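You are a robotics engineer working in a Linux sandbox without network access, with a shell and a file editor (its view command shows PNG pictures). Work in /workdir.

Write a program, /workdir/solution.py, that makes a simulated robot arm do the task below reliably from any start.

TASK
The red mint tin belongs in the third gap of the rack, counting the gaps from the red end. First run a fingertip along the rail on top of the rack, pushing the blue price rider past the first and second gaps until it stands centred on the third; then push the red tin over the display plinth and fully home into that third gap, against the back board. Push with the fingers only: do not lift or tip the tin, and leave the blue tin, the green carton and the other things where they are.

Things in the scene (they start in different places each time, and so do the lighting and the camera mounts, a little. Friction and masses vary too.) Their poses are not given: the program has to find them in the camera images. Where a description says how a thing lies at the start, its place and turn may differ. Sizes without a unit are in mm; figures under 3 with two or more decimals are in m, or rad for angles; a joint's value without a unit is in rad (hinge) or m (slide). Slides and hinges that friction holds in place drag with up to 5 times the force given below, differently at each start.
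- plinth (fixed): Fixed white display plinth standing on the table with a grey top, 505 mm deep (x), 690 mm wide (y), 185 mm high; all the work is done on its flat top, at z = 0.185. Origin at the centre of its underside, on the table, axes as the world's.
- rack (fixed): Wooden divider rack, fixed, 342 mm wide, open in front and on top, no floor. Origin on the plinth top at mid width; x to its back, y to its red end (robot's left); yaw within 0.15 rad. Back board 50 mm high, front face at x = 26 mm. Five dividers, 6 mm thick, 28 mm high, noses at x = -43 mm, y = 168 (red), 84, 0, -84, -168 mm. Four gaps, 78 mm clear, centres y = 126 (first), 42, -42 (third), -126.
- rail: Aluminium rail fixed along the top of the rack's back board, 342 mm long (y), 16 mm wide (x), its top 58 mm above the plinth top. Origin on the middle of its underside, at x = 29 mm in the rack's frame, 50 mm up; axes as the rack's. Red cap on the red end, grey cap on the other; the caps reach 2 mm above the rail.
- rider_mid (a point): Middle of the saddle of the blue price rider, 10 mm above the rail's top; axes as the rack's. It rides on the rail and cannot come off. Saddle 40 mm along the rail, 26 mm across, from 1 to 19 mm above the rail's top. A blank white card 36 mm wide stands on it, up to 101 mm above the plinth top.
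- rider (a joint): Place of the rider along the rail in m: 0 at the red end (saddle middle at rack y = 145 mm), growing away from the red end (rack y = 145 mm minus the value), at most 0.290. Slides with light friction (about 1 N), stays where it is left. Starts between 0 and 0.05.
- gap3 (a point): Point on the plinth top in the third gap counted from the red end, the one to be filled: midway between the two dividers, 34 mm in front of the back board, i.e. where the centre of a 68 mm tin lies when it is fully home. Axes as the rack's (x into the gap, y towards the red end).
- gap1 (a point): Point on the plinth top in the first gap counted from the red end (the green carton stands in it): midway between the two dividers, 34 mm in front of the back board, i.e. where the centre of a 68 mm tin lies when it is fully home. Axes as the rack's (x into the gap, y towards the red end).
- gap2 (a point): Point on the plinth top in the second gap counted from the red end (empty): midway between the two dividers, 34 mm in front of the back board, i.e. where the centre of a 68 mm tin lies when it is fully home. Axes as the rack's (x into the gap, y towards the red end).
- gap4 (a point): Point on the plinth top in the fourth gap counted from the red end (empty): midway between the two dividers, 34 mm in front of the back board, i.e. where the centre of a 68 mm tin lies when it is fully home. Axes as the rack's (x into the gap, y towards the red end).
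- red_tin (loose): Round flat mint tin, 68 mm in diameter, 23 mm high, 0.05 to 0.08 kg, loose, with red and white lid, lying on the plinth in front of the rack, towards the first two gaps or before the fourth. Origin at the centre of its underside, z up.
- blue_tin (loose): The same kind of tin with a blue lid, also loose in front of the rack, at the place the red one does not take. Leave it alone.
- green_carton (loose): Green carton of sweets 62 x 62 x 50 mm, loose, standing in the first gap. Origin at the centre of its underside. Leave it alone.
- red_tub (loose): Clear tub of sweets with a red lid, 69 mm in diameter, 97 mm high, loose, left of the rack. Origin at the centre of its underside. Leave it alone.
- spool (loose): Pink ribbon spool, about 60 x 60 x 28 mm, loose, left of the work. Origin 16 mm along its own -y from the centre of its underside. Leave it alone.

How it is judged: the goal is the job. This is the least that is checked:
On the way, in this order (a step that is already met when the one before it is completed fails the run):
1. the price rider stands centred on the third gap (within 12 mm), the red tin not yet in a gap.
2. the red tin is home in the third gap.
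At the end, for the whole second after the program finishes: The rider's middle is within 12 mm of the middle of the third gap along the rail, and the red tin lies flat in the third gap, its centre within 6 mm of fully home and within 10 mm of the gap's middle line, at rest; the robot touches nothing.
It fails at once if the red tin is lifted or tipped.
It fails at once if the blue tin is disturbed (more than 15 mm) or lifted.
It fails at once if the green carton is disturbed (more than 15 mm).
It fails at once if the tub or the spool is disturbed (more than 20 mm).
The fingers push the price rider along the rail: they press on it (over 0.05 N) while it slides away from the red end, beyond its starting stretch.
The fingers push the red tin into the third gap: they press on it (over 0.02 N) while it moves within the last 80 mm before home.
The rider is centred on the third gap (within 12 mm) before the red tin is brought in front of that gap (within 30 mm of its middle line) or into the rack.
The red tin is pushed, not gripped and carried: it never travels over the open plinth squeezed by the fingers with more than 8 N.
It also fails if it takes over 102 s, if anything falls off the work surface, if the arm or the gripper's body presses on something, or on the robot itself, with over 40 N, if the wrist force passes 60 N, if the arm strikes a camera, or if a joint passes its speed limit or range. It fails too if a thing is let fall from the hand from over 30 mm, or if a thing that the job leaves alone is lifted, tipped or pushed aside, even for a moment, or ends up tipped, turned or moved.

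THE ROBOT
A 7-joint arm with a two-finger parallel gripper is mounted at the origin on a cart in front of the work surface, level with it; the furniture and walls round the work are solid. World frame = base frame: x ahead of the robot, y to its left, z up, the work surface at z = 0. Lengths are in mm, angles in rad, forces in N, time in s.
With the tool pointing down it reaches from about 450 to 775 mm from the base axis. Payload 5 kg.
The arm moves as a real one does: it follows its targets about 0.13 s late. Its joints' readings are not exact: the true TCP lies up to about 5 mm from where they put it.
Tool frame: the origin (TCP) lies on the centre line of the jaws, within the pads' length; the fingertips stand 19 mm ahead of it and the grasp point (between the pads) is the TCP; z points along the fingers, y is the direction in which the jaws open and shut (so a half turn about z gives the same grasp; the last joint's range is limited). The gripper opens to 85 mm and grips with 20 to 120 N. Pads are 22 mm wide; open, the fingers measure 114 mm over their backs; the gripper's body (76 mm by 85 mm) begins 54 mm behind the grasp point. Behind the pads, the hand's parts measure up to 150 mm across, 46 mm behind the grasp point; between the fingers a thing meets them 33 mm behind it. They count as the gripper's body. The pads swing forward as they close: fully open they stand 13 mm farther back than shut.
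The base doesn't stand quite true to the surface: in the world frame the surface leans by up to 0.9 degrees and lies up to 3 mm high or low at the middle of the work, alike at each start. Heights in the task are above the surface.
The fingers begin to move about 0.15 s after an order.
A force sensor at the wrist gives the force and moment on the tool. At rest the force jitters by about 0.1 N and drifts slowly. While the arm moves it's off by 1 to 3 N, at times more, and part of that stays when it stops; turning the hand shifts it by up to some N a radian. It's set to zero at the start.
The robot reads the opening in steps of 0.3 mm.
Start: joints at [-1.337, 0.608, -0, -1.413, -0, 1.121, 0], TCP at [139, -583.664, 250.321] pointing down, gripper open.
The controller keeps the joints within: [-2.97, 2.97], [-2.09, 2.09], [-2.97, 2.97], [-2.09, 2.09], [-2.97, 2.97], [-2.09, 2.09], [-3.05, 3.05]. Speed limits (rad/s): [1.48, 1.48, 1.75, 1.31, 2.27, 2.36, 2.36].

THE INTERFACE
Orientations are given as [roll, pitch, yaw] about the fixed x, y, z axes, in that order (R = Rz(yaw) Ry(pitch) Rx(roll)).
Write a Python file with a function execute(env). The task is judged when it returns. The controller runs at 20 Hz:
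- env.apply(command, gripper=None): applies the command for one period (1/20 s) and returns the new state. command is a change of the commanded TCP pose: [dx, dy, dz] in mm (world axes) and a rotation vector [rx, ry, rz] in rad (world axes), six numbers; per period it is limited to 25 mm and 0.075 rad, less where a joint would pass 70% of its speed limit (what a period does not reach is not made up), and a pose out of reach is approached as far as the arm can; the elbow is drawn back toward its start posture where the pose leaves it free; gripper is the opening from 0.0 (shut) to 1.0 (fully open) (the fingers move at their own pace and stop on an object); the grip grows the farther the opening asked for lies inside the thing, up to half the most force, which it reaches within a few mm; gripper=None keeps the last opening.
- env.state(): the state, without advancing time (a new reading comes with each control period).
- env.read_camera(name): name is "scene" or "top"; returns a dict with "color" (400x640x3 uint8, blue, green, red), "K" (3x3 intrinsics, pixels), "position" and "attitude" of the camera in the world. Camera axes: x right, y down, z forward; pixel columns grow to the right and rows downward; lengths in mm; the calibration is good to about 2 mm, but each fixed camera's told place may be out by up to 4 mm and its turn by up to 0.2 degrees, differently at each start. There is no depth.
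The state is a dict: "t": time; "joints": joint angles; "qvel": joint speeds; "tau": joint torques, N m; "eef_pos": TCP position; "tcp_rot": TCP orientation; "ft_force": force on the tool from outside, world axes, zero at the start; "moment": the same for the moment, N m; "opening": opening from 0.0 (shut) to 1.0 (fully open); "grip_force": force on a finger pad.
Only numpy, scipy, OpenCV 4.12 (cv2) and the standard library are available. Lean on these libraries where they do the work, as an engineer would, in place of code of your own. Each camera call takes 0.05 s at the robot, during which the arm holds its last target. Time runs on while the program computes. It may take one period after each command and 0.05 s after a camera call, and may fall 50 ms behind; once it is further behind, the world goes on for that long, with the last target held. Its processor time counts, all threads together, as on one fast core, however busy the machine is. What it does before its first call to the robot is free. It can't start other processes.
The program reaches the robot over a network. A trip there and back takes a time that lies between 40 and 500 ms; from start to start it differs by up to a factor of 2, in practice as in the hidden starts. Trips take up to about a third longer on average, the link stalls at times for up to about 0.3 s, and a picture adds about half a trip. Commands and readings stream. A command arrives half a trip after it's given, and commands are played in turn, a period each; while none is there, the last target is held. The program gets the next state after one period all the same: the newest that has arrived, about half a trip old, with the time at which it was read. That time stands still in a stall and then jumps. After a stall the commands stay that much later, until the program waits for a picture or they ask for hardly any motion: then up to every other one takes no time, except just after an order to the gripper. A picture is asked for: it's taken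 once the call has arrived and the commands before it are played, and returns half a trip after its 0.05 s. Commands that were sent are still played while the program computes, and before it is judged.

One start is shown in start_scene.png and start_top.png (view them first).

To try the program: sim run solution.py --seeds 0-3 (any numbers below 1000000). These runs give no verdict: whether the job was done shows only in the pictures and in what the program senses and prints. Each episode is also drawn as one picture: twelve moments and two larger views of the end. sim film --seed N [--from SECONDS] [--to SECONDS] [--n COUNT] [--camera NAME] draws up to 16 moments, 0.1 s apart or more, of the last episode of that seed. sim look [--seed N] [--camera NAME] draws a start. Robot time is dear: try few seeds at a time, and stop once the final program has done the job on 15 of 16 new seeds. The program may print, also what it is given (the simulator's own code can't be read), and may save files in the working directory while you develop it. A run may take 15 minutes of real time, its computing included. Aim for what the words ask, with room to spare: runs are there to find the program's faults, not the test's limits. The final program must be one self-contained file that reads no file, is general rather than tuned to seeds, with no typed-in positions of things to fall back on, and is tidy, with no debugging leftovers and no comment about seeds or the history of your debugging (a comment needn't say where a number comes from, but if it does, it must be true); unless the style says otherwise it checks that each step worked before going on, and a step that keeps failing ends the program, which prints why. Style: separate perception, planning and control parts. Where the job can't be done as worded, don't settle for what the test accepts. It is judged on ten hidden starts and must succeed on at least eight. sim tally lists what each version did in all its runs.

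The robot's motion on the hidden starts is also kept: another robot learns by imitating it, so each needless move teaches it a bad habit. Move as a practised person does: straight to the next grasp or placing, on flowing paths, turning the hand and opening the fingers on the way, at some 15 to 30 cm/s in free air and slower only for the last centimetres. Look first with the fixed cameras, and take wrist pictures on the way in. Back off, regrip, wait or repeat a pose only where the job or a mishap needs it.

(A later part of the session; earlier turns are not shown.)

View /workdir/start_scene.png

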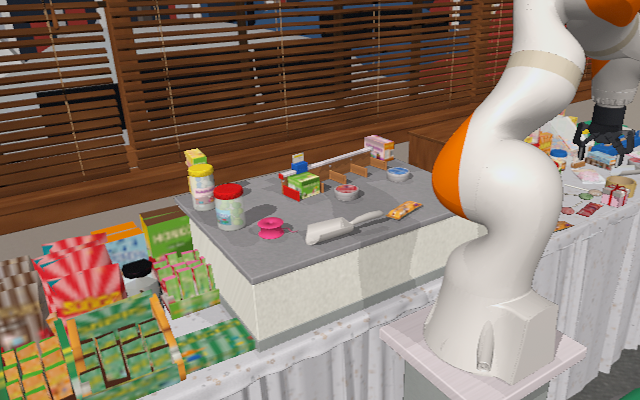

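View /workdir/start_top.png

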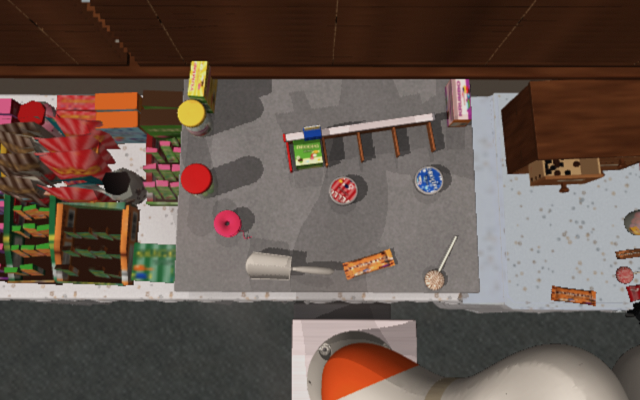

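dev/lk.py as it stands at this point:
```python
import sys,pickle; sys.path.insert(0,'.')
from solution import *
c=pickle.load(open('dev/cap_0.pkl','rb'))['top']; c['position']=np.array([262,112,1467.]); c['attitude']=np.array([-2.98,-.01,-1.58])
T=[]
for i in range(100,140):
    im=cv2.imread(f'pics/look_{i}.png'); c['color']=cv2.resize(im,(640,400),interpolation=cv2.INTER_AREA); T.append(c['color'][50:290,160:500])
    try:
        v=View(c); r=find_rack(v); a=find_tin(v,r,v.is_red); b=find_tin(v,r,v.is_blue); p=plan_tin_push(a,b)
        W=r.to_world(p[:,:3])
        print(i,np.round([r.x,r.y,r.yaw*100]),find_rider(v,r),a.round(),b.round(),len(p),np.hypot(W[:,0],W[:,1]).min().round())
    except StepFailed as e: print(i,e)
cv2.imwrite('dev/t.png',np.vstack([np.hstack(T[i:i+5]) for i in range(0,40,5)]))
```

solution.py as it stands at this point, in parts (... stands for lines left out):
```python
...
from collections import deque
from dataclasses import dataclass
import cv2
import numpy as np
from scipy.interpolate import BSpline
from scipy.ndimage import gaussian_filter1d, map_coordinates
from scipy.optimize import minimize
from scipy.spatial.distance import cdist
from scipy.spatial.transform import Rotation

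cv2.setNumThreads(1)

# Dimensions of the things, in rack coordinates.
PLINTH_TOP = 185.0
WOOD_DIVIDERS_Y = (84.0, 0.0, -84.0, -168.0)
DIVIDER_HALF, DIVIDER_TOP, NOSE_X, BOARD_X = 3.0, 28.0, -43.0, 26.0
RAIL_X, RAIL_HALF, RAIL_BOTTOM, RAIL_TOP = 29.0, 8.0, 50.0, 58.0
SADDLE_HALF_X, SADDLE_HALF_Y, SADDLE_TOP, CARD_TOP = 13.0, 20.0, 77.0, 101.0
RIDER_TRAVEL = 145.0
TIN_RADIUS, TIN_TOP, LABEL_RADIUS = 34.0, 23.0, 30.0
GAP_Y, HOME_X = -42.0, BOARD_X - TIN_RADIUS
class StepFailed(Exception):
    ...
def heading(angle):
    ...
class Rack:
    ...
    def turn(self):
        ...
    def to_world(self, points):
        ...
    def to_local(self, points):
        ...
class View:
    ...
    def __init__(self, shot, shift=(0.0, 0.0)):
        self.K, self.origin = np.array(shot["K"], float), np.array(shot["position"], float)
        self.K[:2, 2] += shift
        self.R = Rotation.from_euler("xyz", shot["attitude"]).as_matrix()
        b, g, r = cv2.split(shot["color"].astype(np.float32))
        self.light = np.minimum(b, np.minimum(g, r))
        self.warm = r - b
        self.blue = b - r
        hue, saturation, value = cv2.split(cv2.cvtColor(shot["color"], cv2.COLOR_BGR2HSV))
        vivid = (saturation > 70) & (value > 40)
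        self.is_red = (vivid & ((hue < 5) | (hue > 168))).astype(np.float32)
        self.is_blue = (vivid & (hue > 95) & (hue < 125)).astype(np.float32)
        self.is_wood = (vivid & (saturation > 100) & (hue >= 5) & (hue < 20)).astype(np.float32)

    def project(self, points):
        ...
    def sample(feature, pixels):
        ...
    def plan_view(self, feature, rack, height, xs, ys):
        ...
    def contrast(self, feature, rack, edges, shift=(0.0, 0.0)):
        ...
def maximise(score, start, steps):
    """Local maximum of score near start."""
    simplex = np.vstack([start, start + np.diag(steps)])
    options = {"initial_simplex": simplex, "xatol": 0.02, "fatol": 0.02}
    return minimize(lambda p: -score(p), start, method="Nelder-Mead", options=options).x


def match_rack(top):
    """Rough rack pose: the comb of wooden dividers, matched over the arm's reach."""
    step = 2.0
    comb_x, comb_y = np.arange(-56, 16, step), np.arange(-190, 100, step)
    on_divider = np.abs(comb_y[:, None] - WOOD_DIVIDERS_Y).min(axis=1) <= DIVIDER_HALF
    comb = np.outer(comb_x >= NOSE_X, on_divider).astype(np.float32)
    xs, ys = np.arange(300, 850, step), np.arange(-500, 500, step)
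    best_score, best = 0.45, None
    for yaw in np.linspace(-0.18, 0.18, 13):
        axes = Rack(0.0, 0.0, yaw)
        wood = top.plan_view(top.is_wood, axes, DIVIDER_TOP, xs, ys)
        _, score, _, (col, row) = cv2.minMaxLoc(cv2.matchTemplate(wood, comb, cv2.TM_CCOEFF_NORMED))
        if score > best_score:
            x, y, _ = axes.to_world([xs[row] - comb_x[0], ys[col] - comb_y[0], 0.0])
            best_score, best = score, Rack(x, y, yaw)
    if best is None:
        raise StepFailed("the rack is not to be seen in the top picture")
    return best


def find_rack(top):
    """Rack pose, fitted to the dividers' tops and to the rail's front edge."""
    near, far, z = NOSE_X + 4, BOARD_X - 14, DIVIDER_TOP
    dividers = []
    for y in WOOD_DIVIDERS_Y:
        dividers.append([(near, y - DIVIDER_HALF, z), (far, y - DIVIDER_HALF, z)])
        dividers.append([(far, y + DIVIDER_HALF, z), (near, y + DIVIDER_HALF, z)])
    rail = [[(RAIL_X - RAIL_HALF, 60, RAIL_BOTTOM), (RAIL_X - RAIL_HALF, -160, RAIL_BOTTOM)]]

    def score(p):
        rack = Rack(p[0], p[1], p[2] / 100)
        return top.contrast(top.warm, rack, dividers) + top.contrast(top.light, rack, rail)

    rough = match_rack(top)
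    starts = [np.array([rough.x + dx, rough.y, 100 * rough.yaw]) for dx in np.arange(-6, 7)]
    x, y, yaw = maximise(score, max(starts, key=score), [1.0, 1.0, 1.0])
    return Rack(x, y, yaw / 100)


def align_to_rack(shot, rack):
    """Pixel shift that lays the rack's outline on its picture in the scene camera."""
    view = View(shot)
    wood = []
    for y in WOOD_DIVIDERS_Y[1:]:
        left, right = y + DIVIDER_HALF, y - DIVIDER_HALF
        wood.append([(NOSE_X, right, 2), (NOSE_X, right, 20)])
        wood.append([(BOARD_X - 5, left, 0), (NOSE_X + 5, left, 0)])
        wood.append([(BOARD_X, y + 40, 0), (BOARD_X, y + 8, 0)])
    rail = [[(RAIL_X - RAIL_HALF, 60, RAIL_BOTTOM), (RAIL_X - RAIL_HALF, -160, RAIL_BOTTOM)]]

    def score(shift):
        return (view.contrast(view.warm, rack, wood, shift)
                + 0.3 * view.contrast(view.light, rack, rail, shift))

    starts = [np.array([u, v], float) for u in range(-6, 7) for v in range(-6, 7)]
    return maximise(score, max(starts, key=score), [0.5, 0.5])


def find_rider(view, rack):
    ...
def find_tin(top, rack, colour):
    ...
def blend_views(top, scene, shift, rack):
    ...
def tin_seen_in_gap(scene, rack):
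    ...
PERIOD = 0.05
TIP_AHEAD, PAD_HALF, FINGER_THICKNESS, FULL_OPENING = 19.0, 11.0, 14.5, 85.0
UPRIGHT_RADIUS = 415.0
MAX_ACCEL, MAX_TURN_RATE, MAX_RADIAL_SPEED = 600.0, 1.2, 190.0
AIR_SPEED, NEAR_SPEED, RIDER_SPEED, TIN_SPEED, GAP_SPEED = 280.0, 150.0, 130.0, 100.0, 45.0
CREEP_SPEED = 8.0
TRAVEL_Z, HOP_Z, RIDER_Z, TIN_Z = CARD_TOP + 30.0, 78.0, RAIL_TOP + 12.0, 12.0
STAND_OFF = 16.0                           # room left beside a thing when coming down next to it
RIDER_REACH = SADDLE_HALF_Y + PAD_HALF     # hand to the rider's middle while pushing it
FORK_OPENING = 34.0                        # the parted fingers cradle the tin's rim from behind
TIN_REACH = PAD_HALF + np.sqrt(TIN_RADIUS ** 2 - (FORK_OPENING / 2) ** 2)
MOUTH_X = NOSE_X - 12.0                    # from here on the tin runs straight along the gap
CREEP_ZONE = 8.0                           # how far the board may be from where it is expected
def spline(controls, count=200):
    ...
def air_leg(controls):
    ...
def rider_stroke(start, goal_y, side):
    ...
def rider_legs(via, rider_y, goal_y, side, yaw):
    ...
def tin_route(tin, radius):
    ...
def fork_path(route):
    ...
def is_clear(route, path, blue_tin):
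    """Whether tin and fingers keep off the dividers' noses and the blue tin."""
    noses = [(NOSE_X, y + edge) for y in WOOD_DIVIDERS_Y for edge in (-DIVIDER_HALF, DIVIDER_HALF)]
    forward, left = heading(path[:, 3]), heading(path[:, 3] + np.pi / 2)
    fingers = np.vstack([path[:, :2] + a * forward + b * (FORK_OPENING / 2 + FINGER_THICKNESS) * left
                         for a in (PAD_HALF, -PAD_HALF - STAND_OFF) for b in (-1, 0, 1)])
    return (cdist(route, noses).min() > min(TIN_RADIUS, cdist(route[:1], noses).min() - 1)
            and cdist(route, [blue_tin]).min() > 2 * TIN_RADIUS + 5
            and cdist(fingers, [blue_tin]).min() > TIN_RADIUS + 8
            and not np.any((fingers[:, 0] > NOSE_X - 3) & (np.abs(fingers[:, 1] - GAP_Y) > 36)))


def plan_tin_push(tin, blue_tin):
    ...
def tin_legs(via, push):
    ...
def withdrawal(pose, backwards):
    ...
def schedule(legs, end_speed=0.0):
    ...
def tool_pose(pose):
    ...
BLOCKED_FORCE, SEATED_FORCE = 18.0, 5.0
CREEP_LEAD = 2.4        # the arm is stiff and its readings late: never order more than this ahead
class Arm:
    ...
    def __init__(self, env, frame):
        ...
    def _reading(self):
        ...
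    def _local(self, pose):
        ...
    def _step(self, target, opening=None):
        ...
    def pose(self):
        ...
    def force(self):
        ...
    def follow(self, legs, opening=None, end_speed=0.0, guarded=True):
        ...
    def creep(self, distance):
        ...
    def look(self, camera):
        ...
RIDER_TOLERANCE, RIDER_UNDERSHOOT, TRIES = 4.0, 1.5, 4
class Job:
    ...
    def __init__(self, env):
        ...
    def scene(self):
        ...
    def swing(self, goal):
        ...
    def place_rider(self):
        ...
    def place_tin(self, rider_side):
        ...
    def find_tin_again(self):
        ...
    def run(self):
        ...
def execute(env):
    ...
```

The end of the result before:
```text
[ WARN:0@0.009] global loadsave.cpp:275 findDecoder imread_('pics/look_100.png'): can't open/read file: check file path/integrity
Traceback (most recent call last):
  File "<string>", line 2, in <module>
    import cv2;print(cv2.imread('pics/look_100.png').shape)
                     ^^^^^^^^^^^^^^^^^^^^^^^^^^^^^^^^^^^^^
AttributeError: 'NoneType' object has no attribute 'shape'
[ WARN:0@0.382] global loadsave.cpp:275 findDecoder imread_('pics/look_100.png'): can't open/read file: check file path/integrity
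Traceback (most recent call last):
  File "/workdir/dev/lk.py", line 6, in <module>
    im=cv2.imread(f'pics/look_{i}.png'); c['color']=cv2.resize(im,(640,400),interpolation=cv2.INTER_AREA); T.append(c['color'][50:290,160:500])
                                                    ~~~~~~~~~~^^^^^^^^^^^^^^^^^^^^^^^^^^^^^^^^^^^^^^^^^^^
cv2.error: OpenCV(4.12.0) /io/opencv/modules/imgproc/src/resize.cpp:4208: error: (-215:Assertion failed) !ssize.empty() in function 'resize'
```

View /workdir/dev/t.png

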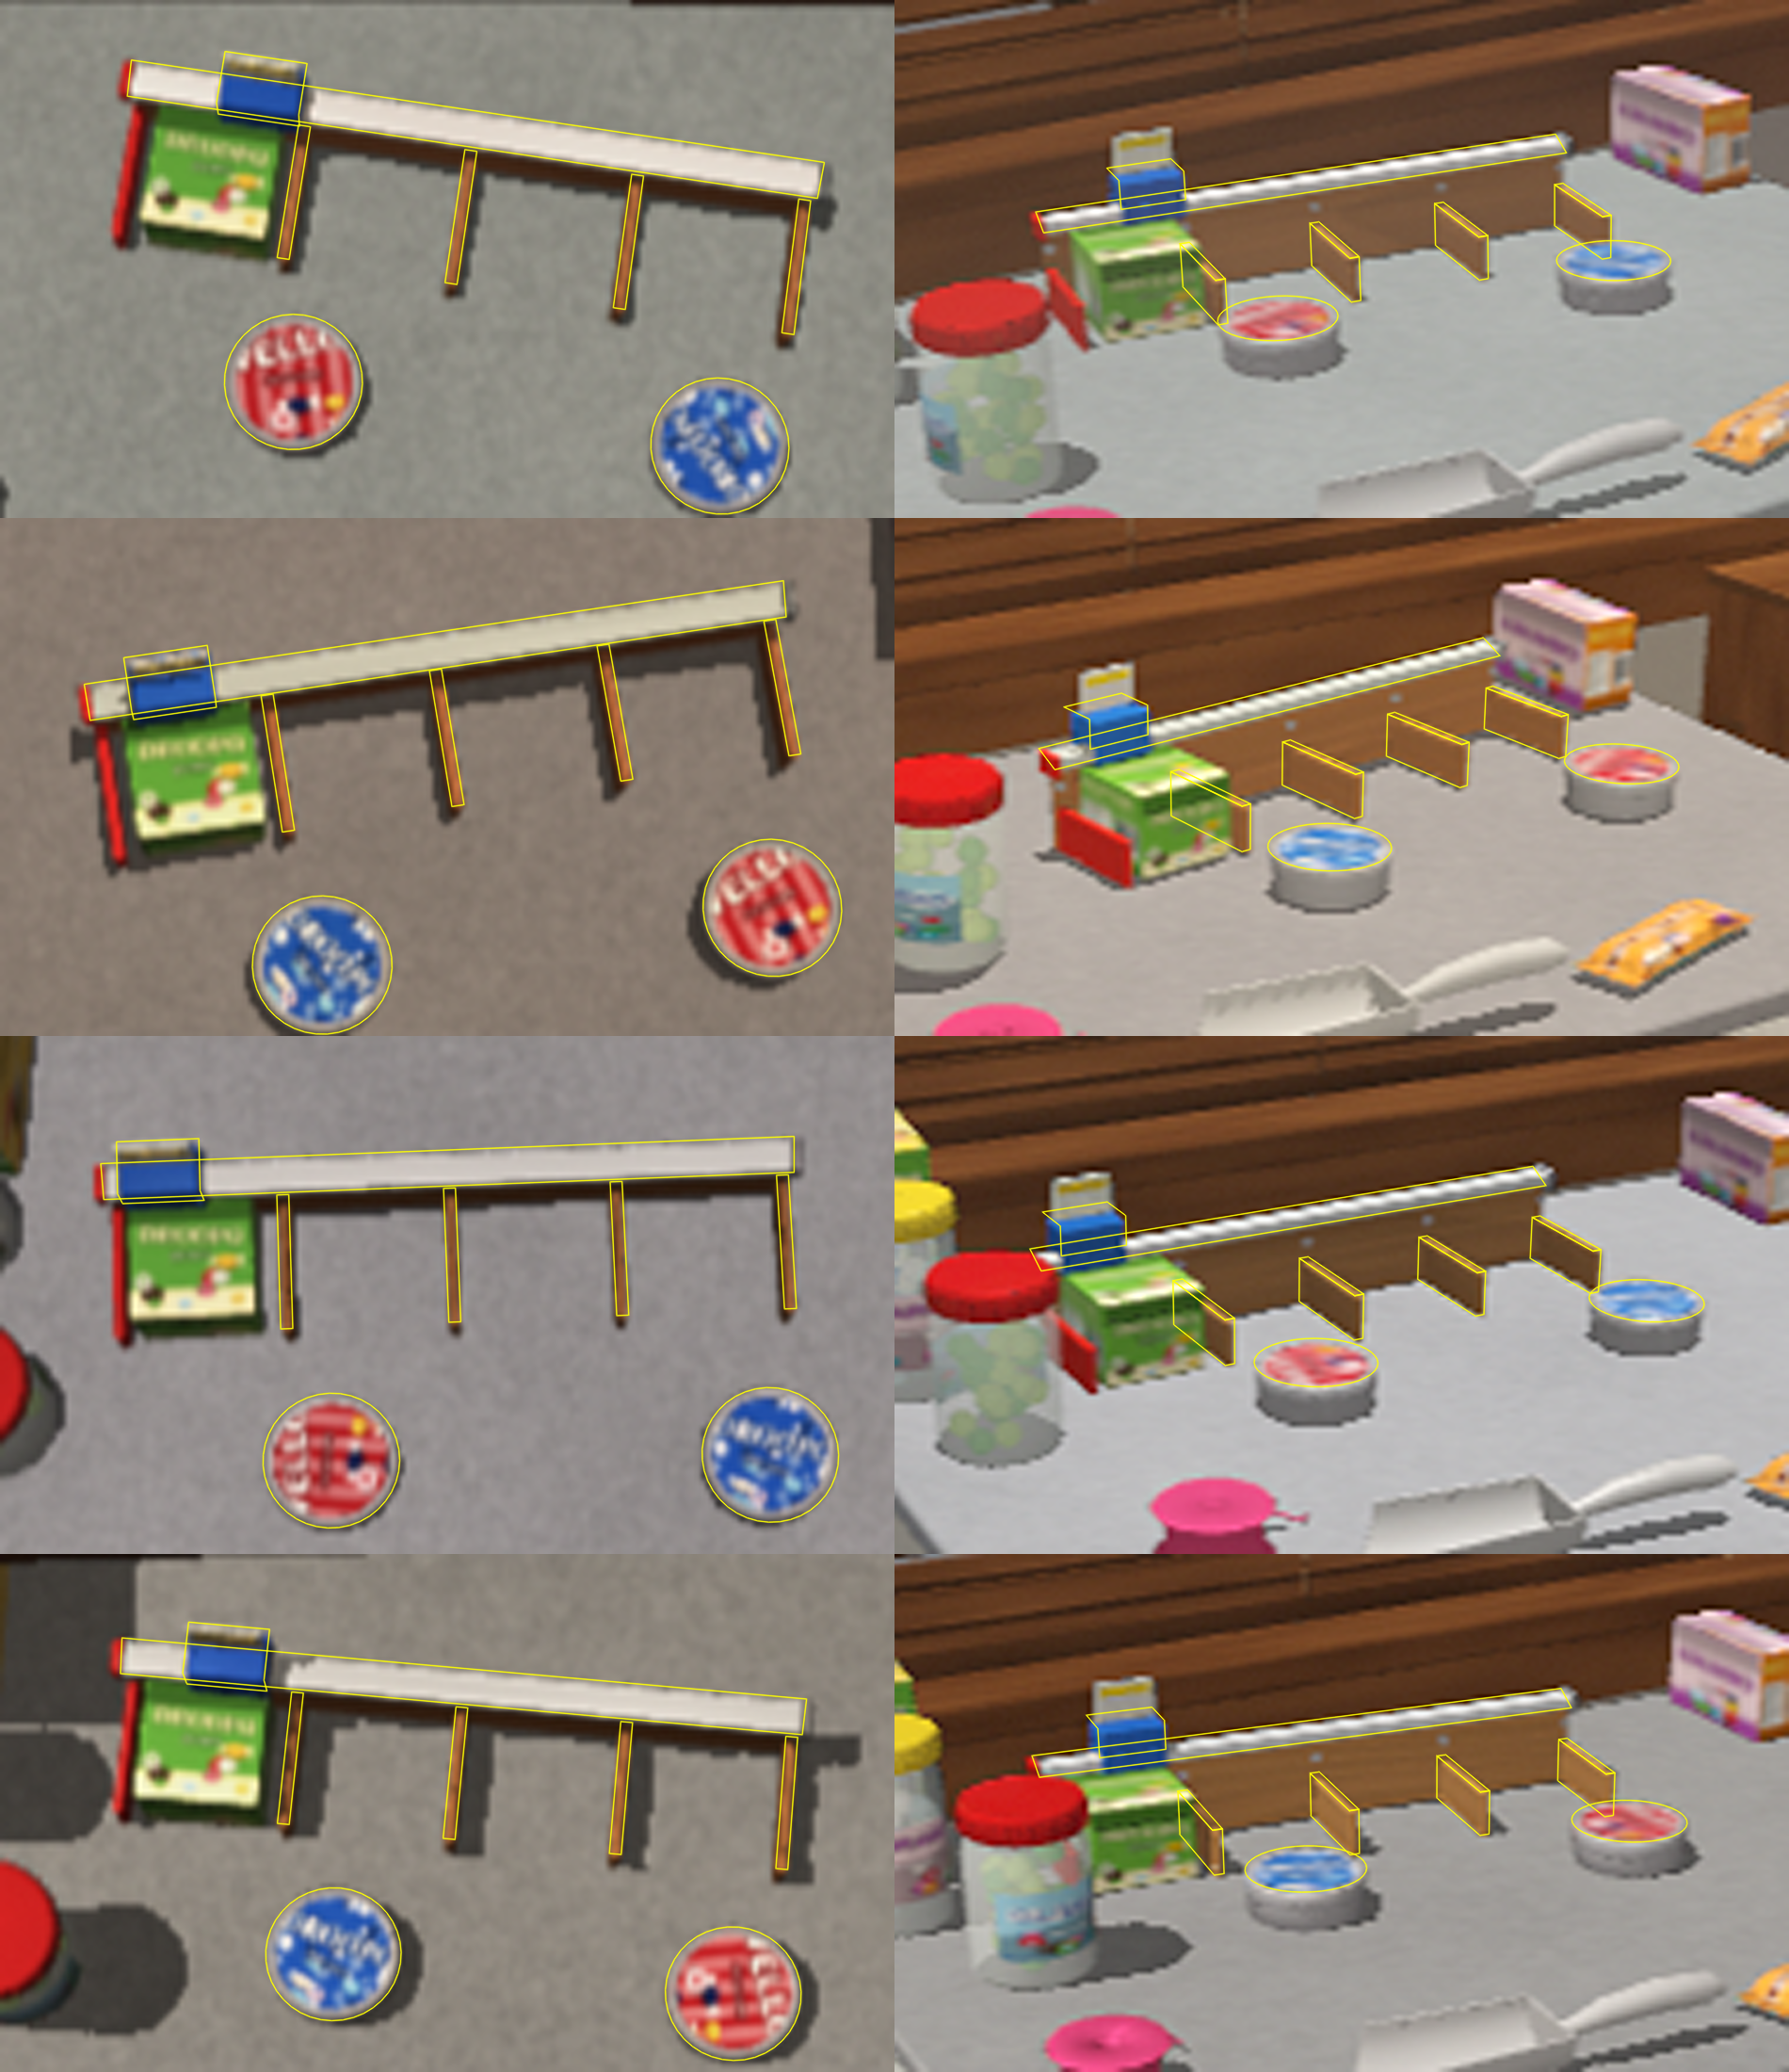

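```bash
cd /workdir; ls pics | tr '\n' ' '; python - <<'E'
s=open('dev/lk.py').read()
s=s.replace("T=[]","import glob\nF=sorted(glob.glob('pics/look_*.png'),key=lambda f:int(f[10:-4]))[1:]\nT=[]").replace("f'pics/look_{i}.png'","F[i-100]")
open('dev/lk.py','w').write(s)
E
python dev/lk.py; file pics/look_1.png
```

View /workdir/dev/t.png

```text
film_10_2.png film_10_3.png film_12_3.png film_12_4.png look_1.png look_10.png look_11.png look_12.png look_13.png look_14.png look_15.png look_16.png look_17.png look_18.png look_19.png look_2.png look_20.png look_21.png look_22.png look_23.png look_24.png look_25.png look_26.png look_27.png look_28.png look_29.png look_3.png look_30.png look_31.png look_32.png look_33.png look_34.png look_35.png look_36.png look_37.png look_38.png look_39.png look_4.png look_40.png look_41.png look_5.png look_6.png look_7.png look_8.png look_9.png 100 [538.  64. -15.] 95.5 [-112. -137.] [-107.   76.] 166 395.0
101 the price rider is not to be seen on the rail
102 [561.  40.  -3.] 111.5 [-112. -161.] [-109.   81.] 190 432.0
103 [486.  20.  10.] 102.0 [-108. -152.] [-113.   56.] 180 375.0
104 [563.  -7. -10.] 129.5 [-106.   76.] [-107. -166.] 189 435.0
105 [616.  31.   3.] 125.5 [-113.   79.] [-112. -149.] 192 488.0
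106 [549. 135.  -4.] 97.0 [-115. -148.] [-114.   59.] 177 418.0
107 [553.  -4.   9.] 121.0 [-114.   62.] [-104. -159.] 175 423.0
108 [538. 109.  -7.] 134.0 [-116.   65.] [-108. -150.] 178 426.0
109 [552.  34.  -7.] 116.5 [-102. -139.] [-115.   52.] 168 420.0
110 [546.   5.  -3.] 131.5 [-103.   47.] [-109. -151.] 161 418.0
111 [534.  90.   7.] 109.0 [-115. -157.] [-115.   79.] 186 411.0
112 [554.  91. -13.] 140.5 [-108.   78.] [-105. -162.] 190 439.0
113 [633.  40.  -0.] 120.0 [-105. -149.] [-100.   63.] 179 507.0
114 [573.  84.   5.] 115.5 [-115. -160.] [-107.   62.] 189 449.0
115 [541.  84.   9.] 145.5 [-114.   70.] [-110. -161.] 182 420.0
116 [505. 203.  10.] 121.0 [-109.   58.] [-110. -157.] 171 422.0
117 [531.  57.  -7.] 118.0 [-106. -139.] [-110.   72.] 168 397.0
118 [602.  35. -11.] 117.0 [-114.   70.] [-101. -161.] 183 478.0
119 [606. 103.  -9.] 106.5 [-102. -161.] [-115.   67.] 190 469.0
120 [510.  61.   4.] 115.5 [-105. -164.] [-107.   66.] 193 387.0
121 [572. 197.   1.] 30.5 [-101.  -21.] [-112. -223.] 91 480.0
122 [557.  -6.  -7.] 105.0 [-104. -165.] [-110.   76.] 195 431.0
123 [619. 103. -12.] 135.5 [-104.   81.] [-103. -151.] 194 505.0
124 [593. -20.   9.] 114.0 [-111. -156.] [-102.   52.] 185 486.0
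125 [615. 117. -12.] 141.5 [-115. -147.] [-106.   76.] 176 476.0
126 [582.  14.  15.] 140.0 [-116. -144.] [-116.   78.] 174 476.0
127 [609.  -2.  12.] 131.5 [-108.   85.] [-117. -140.] 198 479.0
128 [560. 147.  -1.] 140.5 [-107.   83.] [-111. -141.] 196 456.0
129 [582. 108.   8.] 106.0 [-106.   81.] [-113. -161.] 194 465.0
130 the price rider is not to be seen on the rail
131 [622.  83. -13.] 139.0 [-100.   78.] [-102. -142.] 192 504.0
132 [547.  52.   7.] 102.5 [-110. -137.] [-106.   65.] 165 428.0
133 [521. 100.   3.] 114.0 [-106. -143.] [-111.   77.] 172 395.0
134 [582. 102.   9.] 132.5 [-105.   76.] [-113. -149.] 189 463.0
135 [563.  98.  12.] 131.0 [-105. -149.] [-111.   78.] 178 447.0
136 [613.  23.  -7.] 102.5 [-103. -149.] [-107.   81.] 178 482.0
137 [571. 133.   5.] 123.0 [-110. -142.] [-110.   68.] 171 448.0
138 [477.  20.  12.] 101.0 [-106. -155.] [-107.   70.] 184 368.0
139 [486. 122. -16.] 97.0 [-113.   75.] [-104. -161.] 188 383.0
bash: file: command not found
```

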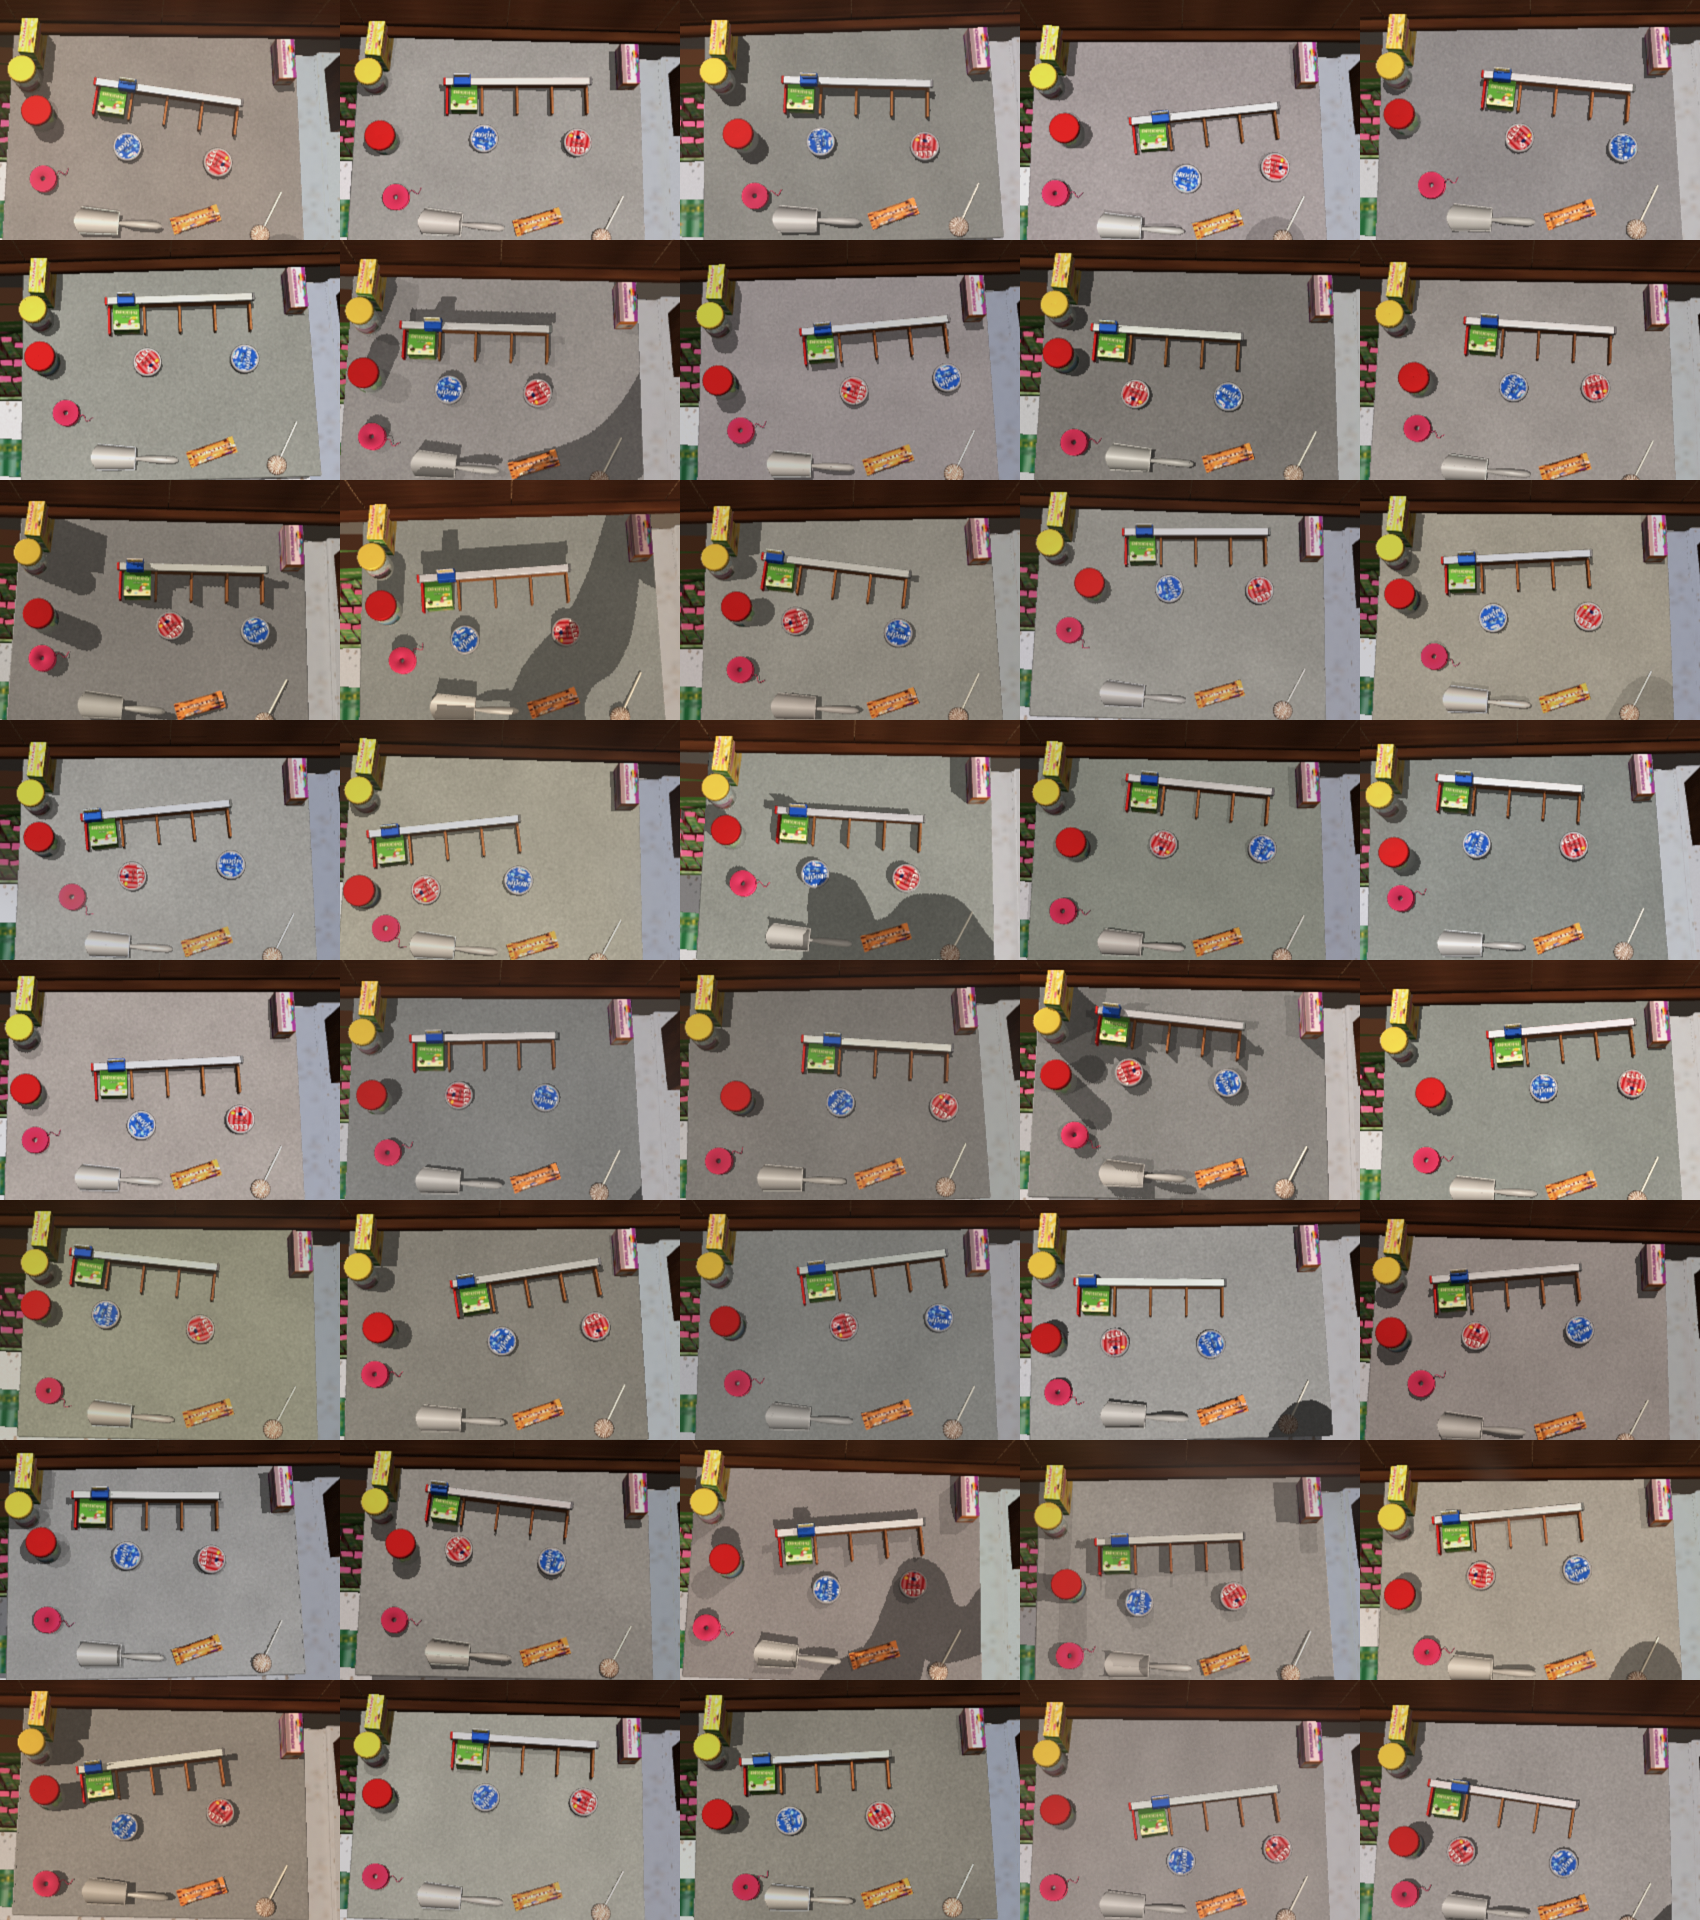

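```bash
cd /workdir; python - <<'E'
s=open('solution.py').read()
def R(a,b):
    global s
    assert s.count(a)==1,a
    s=s.replace(a,b)
a=s.index("def match_rack"); b=s.index("def find_rack")
s=s[:a]+'''def match_rack(top):
    """Rough rack pose: a comb of five dividers with the green carton between the first two."""
    step = 2.0
    comb_x, comb_y = np.arange(-56, 16, step), np.arange(-184, 186, step)
    on_divider = np.abs(comb_y[:, None] - DIVIDERS_Y).min(axis=1) <= DIVIDER_HALF
    comb = np.outer(comb_x >= NOSE_X, on_divider).astype(np.float32)
    carton = np.outer(comb_x >= -20, np.abs(comb_y - CARTON_Y) < 25).astype(np.float32)
    xs, ys = np.arange(350, 800, step), np.arange(-420, 520, step)
    reddish = np.clip(top.reddish, 0, 60)
    best_score, best = 0.6, None
    for yaw in np.linspace(-0.18, 0.18, 10):
        axes = Rack(0.0, 0.0, yaw)
        wood, green = (top.plan_view(f, axes, DIVIDER_TOP, xs, ys) for f in (reddish, top.is_green))
        scores = (cv2.matchTemplate(wood, comb, cv2.TM_CCOEFF_NORMED)
                  + 0.4 * cv2.matchTemplate(green, carton / carton.sum(), cv2.TM_CCORR))
        _, score, _, (col, row) = cv2.minMaxLoc(scores)
        if score > best_score:
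            x, y, _ = axes.to_world([xs[row] - comb_x[0], ys[col] - comb_y[0], 0.0])
            best_score, best = score, Rack(x, y, yaw)
    if best is None:
        raise StepFailed("the rack is not to be seen in the top picture")
    print(round(best_score,2),end=' ')
    return best


'''+s[b:]
R("WOOD_DIVIDERS_Y = (84.0, 0.0, -84.0, -168.0)","DIVIDERS_Y = (168.0, 84.0, 0.0, -84.0, -168.0)\nCARTON_Y = 126.0")
R("for y in WOOD_DIVIDERS_Y[1:]","for y in DIVIDERS_Y[2:]")
R("    for y in WOOD_DIVIDERS_Y:","    for y in DIVIDERS_Y[1:]:")
R("for y in WOOD_DIVIDERS_Y for","for y in DIVIDERS_Y for")
R("        self.blue = b - r\n","        self.reddish = r - g\n        self.blue = b - r\n")
R("self.is_wood = (vivid & (saturation > 100) & (hue >= 5) & (hue < 20))","self.is_green = (vivid & (hue > 35) & (hue < 75))")
R("""    starts = [np.array([rough.x + dx, rough.y, 100 * rough.yaw]) for dx in np.arange(-6, 7)]""",
"""    starts = [np.array([rough.x + dx, rough.y, 100 * rough.yaw + turn])
              for dx in np.arange(-6, 7, 2) for turn in np.arange(-4, 5)]""")
open('solution.py','w').write(s)
s=open('dev/lk.py').read()
s=s.replace("        W=r","""        xs,ys=np.arange(-260.,150),np.arange(150.,420); m=(v.plan_view(v.is_red,r,97,xs,ys)>.5).astype(np.uint8); D=cv2.distanceTransform(m,cv2.DIST_L2,5); _,mx,_,(cc,rr)=cv2.minMaxLoc(D); tub=np.array([xs[rr],ys[cc]])
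        st=p[0,:2]-16*heading(p[0,3]); ex=(round(mx),tub,np.linalg.norm(st-tub).round(),np.linalg.norm([29,find_rider(v,r)+47]-tub).round())
        W=r""").replace(".min().round())",".min().round(),ex)")
open('dev/lk.py','w').write(s)
E
python dev/lk.py | sed 's/np.float64//g;s/array//'
```

```text
1.05 100 [538.  64. -15.] 95.5 [-112. -137.] [-107.   76.] 166 395.0 (33, ([-67., 281.]), (477.0), (169.0))
0.93 101 [562.  38.  -1.] 127.5 [-109. -141.] [-100.   76.] 170 436.0 (33, ([-105.,  304.]), (502.0), (186.0))
1.15 102 [561.  40.  -3.] 111.5 [-112. -161.] [-109.   81.] 190 432.0 (33, ([-107.,  260.]), (478.0), (170.0))
1.1 103 [486.  20.  10.] 102.0 [-108. -152.] [-113.   56.] 181 375.0 (33, ([ 20., 312.]), (535.0), (163.0))
1.1 104 [563.  -7. -10.] 129.5 [-106.   76.] [-107. -166.] 189 435.0 (33, ([-92., 345.]), (213.0), (207.0))
1.15 105 [616.  31.   3.] 125.5 [-113.   79.] [-112. -149.] 192 488.0 (33, ([-107.,  316.]), (180.0), (198.0))
1.11 106 [549. 135.  -4.] 97.0 [-115. -148.] [-114.   59.] 177 418.0 (33, ([-93., 241.]), (446.0), (156.0))
1.17 107 [553.  -4.   9.] 121.0 [-114.   62.] [-104. -159.] 175 423.0 (32, ([-73., 359.]), (245.0), (217.0))
1.14 108 [538. 109.  -7.] 134.0 [-116.   65.] [-108. -150.] 178 426.0 (33, ([-45., 236.]), (138.0), (92.0))
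1.14 109 [552.  34.  -7.] 116.5 [-102. -139.] [-115.   52.] 168 420.0 (33, ([-118.,  270.]), (465.0), (182.0))
1.05 110 [546.   5.  -3.] 131.5 [-103.   47.] [-109. -151.] 161 418.0 (33, ([-93., 339.]), (238.0), (202.0))
1.13 111 [534.  90.   7.] 109.0 [-115. -157.] [-115.   79.] 186 411.0 (33, ([-35., 255.]), (476.0), (118.0))
1.08 112 [554.  91. -13.] 140.5 [-108.   78.] [-105. -162.] 190 439.0 (33, ([-102.,  205.]), (71.0), (132.0))
1.05 113 [633.  40.  -0.] 120.0 [-105. -149.] [-100.   63.] 179 507.0 (32, ([-102.,  239.]), (445.0), (149.0))
1.19 114 [573.  84.   5.] 115.5 [-115. -160.] [-107.   62.] 189 449.0 (33, ([-54., 263.]), (483.0), (130.0))
1.2 115 [541.  84.   9.] 145.5 [-114.   70.] [-110. -161.] 182 420.0 (33, ([-17., 265.]), (171.0), (86.0))
1.2 116 [504. 203.  10.] 121.0 [-109.   58.] [-110. -157.] 171 422.0 (33, ([-104.,  193.]), (79.0), (135.0))
1.06 117 [531.  57.  -7.] 118.0 [-106. -139.] [-110.   72.] 168 397.0 (32, ([-34., 272.]), (472.0), (124.0))
1.01 118 [602.  35. -11.] 117.0 [-114.   70.] [-101. -161.] 183 478.0 (32, ([-145.,  270.]), (147.0), (204.0))
1.08 119 [606. 103.  -9.] 106.5 [-102. -161.] [-115.   67.] 190 469.0 (33, ([-161.,  240.]), (461.0), (209.0))
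1.15 120 [510.  61.   4.] 115.5 [-105. -164.] [-107.   66.] 193 387.0 (33, ([-23., 314.]), (540.0), (160.0))
0.88 121 [573. 116.   2.] 112.0 [-101.   60.] [-113. -142.] 174 460.0 (32, ([-109.,  247.]), (133.0), (164.0))
1.15 122 [557.  -6.  -7.] 105.0 [-104. -165.] [-110.   76.] 195 431.0 (33, ([-123.,  306.]), (528.0), (216.0))
1.09 123 [619. 103. -12.] 135.5 [-104.   81.] [-103. -151.] 194 505.0 (33, ([-142.,  234.]), (106.0), (179.0))
1.17 124 [593. -20.   9.] 114.0 [-111. -156.] [-102.   52.] 185 486.0 (32, ([-102.,  306.]), (518.0), (195.0))
1.15 125 [615. 117. -12.] 141.5 [-115. -147.] [-106.   76.] 176 476.0 (32, ([-116.,  225.]), (428.0), (150.0))
1.16 126 [582.  14.  15.] 140.0 [-116. -144.] [-116.   78.] 174 476.0 (33, ([-55., 345.]), (550.0), (179.0))
1.17 127 [609.  -2.  12.] 131.5 [-108.   85.] [-117. -140.] 198 479.0 (33, ([-77., 345.]), (206.0), (197.0))
1.19 128 [560. 147.  -1.] 140.5 [-107.   83.] [-111. -141.] 196 456.0 (33, ([-109.,  225.]), (85.0), (143.0))
1.12 129 [582. 108.   8.] 106.0 [-106.   81.] [-113. -161.] 194 465.0 (33, ([-95., 263.]), (126.0), (166.0))
1.13 130 the price rider is not to be seen on the rail
0.96 131 [622.  83. -13.] 139.0 [-100.   78.] [-102. -142.] 192 504.0 (33, ([-119.,  202.]), (74.0), (149.0))
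1.05 132 [547.  52.   7.] 102.5 [-110. -137.] [-106.   65.] 165 428.0 (34, ([-30., 284.]), (484.0), (147.0))
1.07 133 [521. 100.   3.] 114.0 [-106. -143.] [-111.   77.] 172 395.0 (33, ([-73., 231.]), (431.0), (124.0))
1.1 134 [582. 102.   9.] 132.5 [-105.   76.] [-113. -149.] 189 463.0 (33, ([-142.,  253.]), (127.0), (186.0))
0.87 135 [563.  98.  12.] 131.0 [-105. -149.] [-111.   78.] 178 447.0 (32, ([-19., 240.]), (452.0), (78.0))
1.03 136 [613.  23.  -7.] 102.5 [-103. -149.] [-107.   81.] 178 482.0 (32, ([-129.,  317.]), (523.0), (230.0))
1.2 137 [571. 133.   5.] 123.0 [-110. -142.] [-110.   68.] 171 448.0 (33, ([-99., 221.]), (420.0), (138.0))
1.15 138 [477.  20.  12.] 101.0 [-106. -155.] [-107.   70.] 184 368.0 (33, ([ 33., 331.]), (558.0), (183.0))
1.09 139 [486. 122. -16.] 97.0 [-113.   75.] [-104. -161.] 188 383.0 (33, ([-117.,  194.]), (62.0), (154.0))
```

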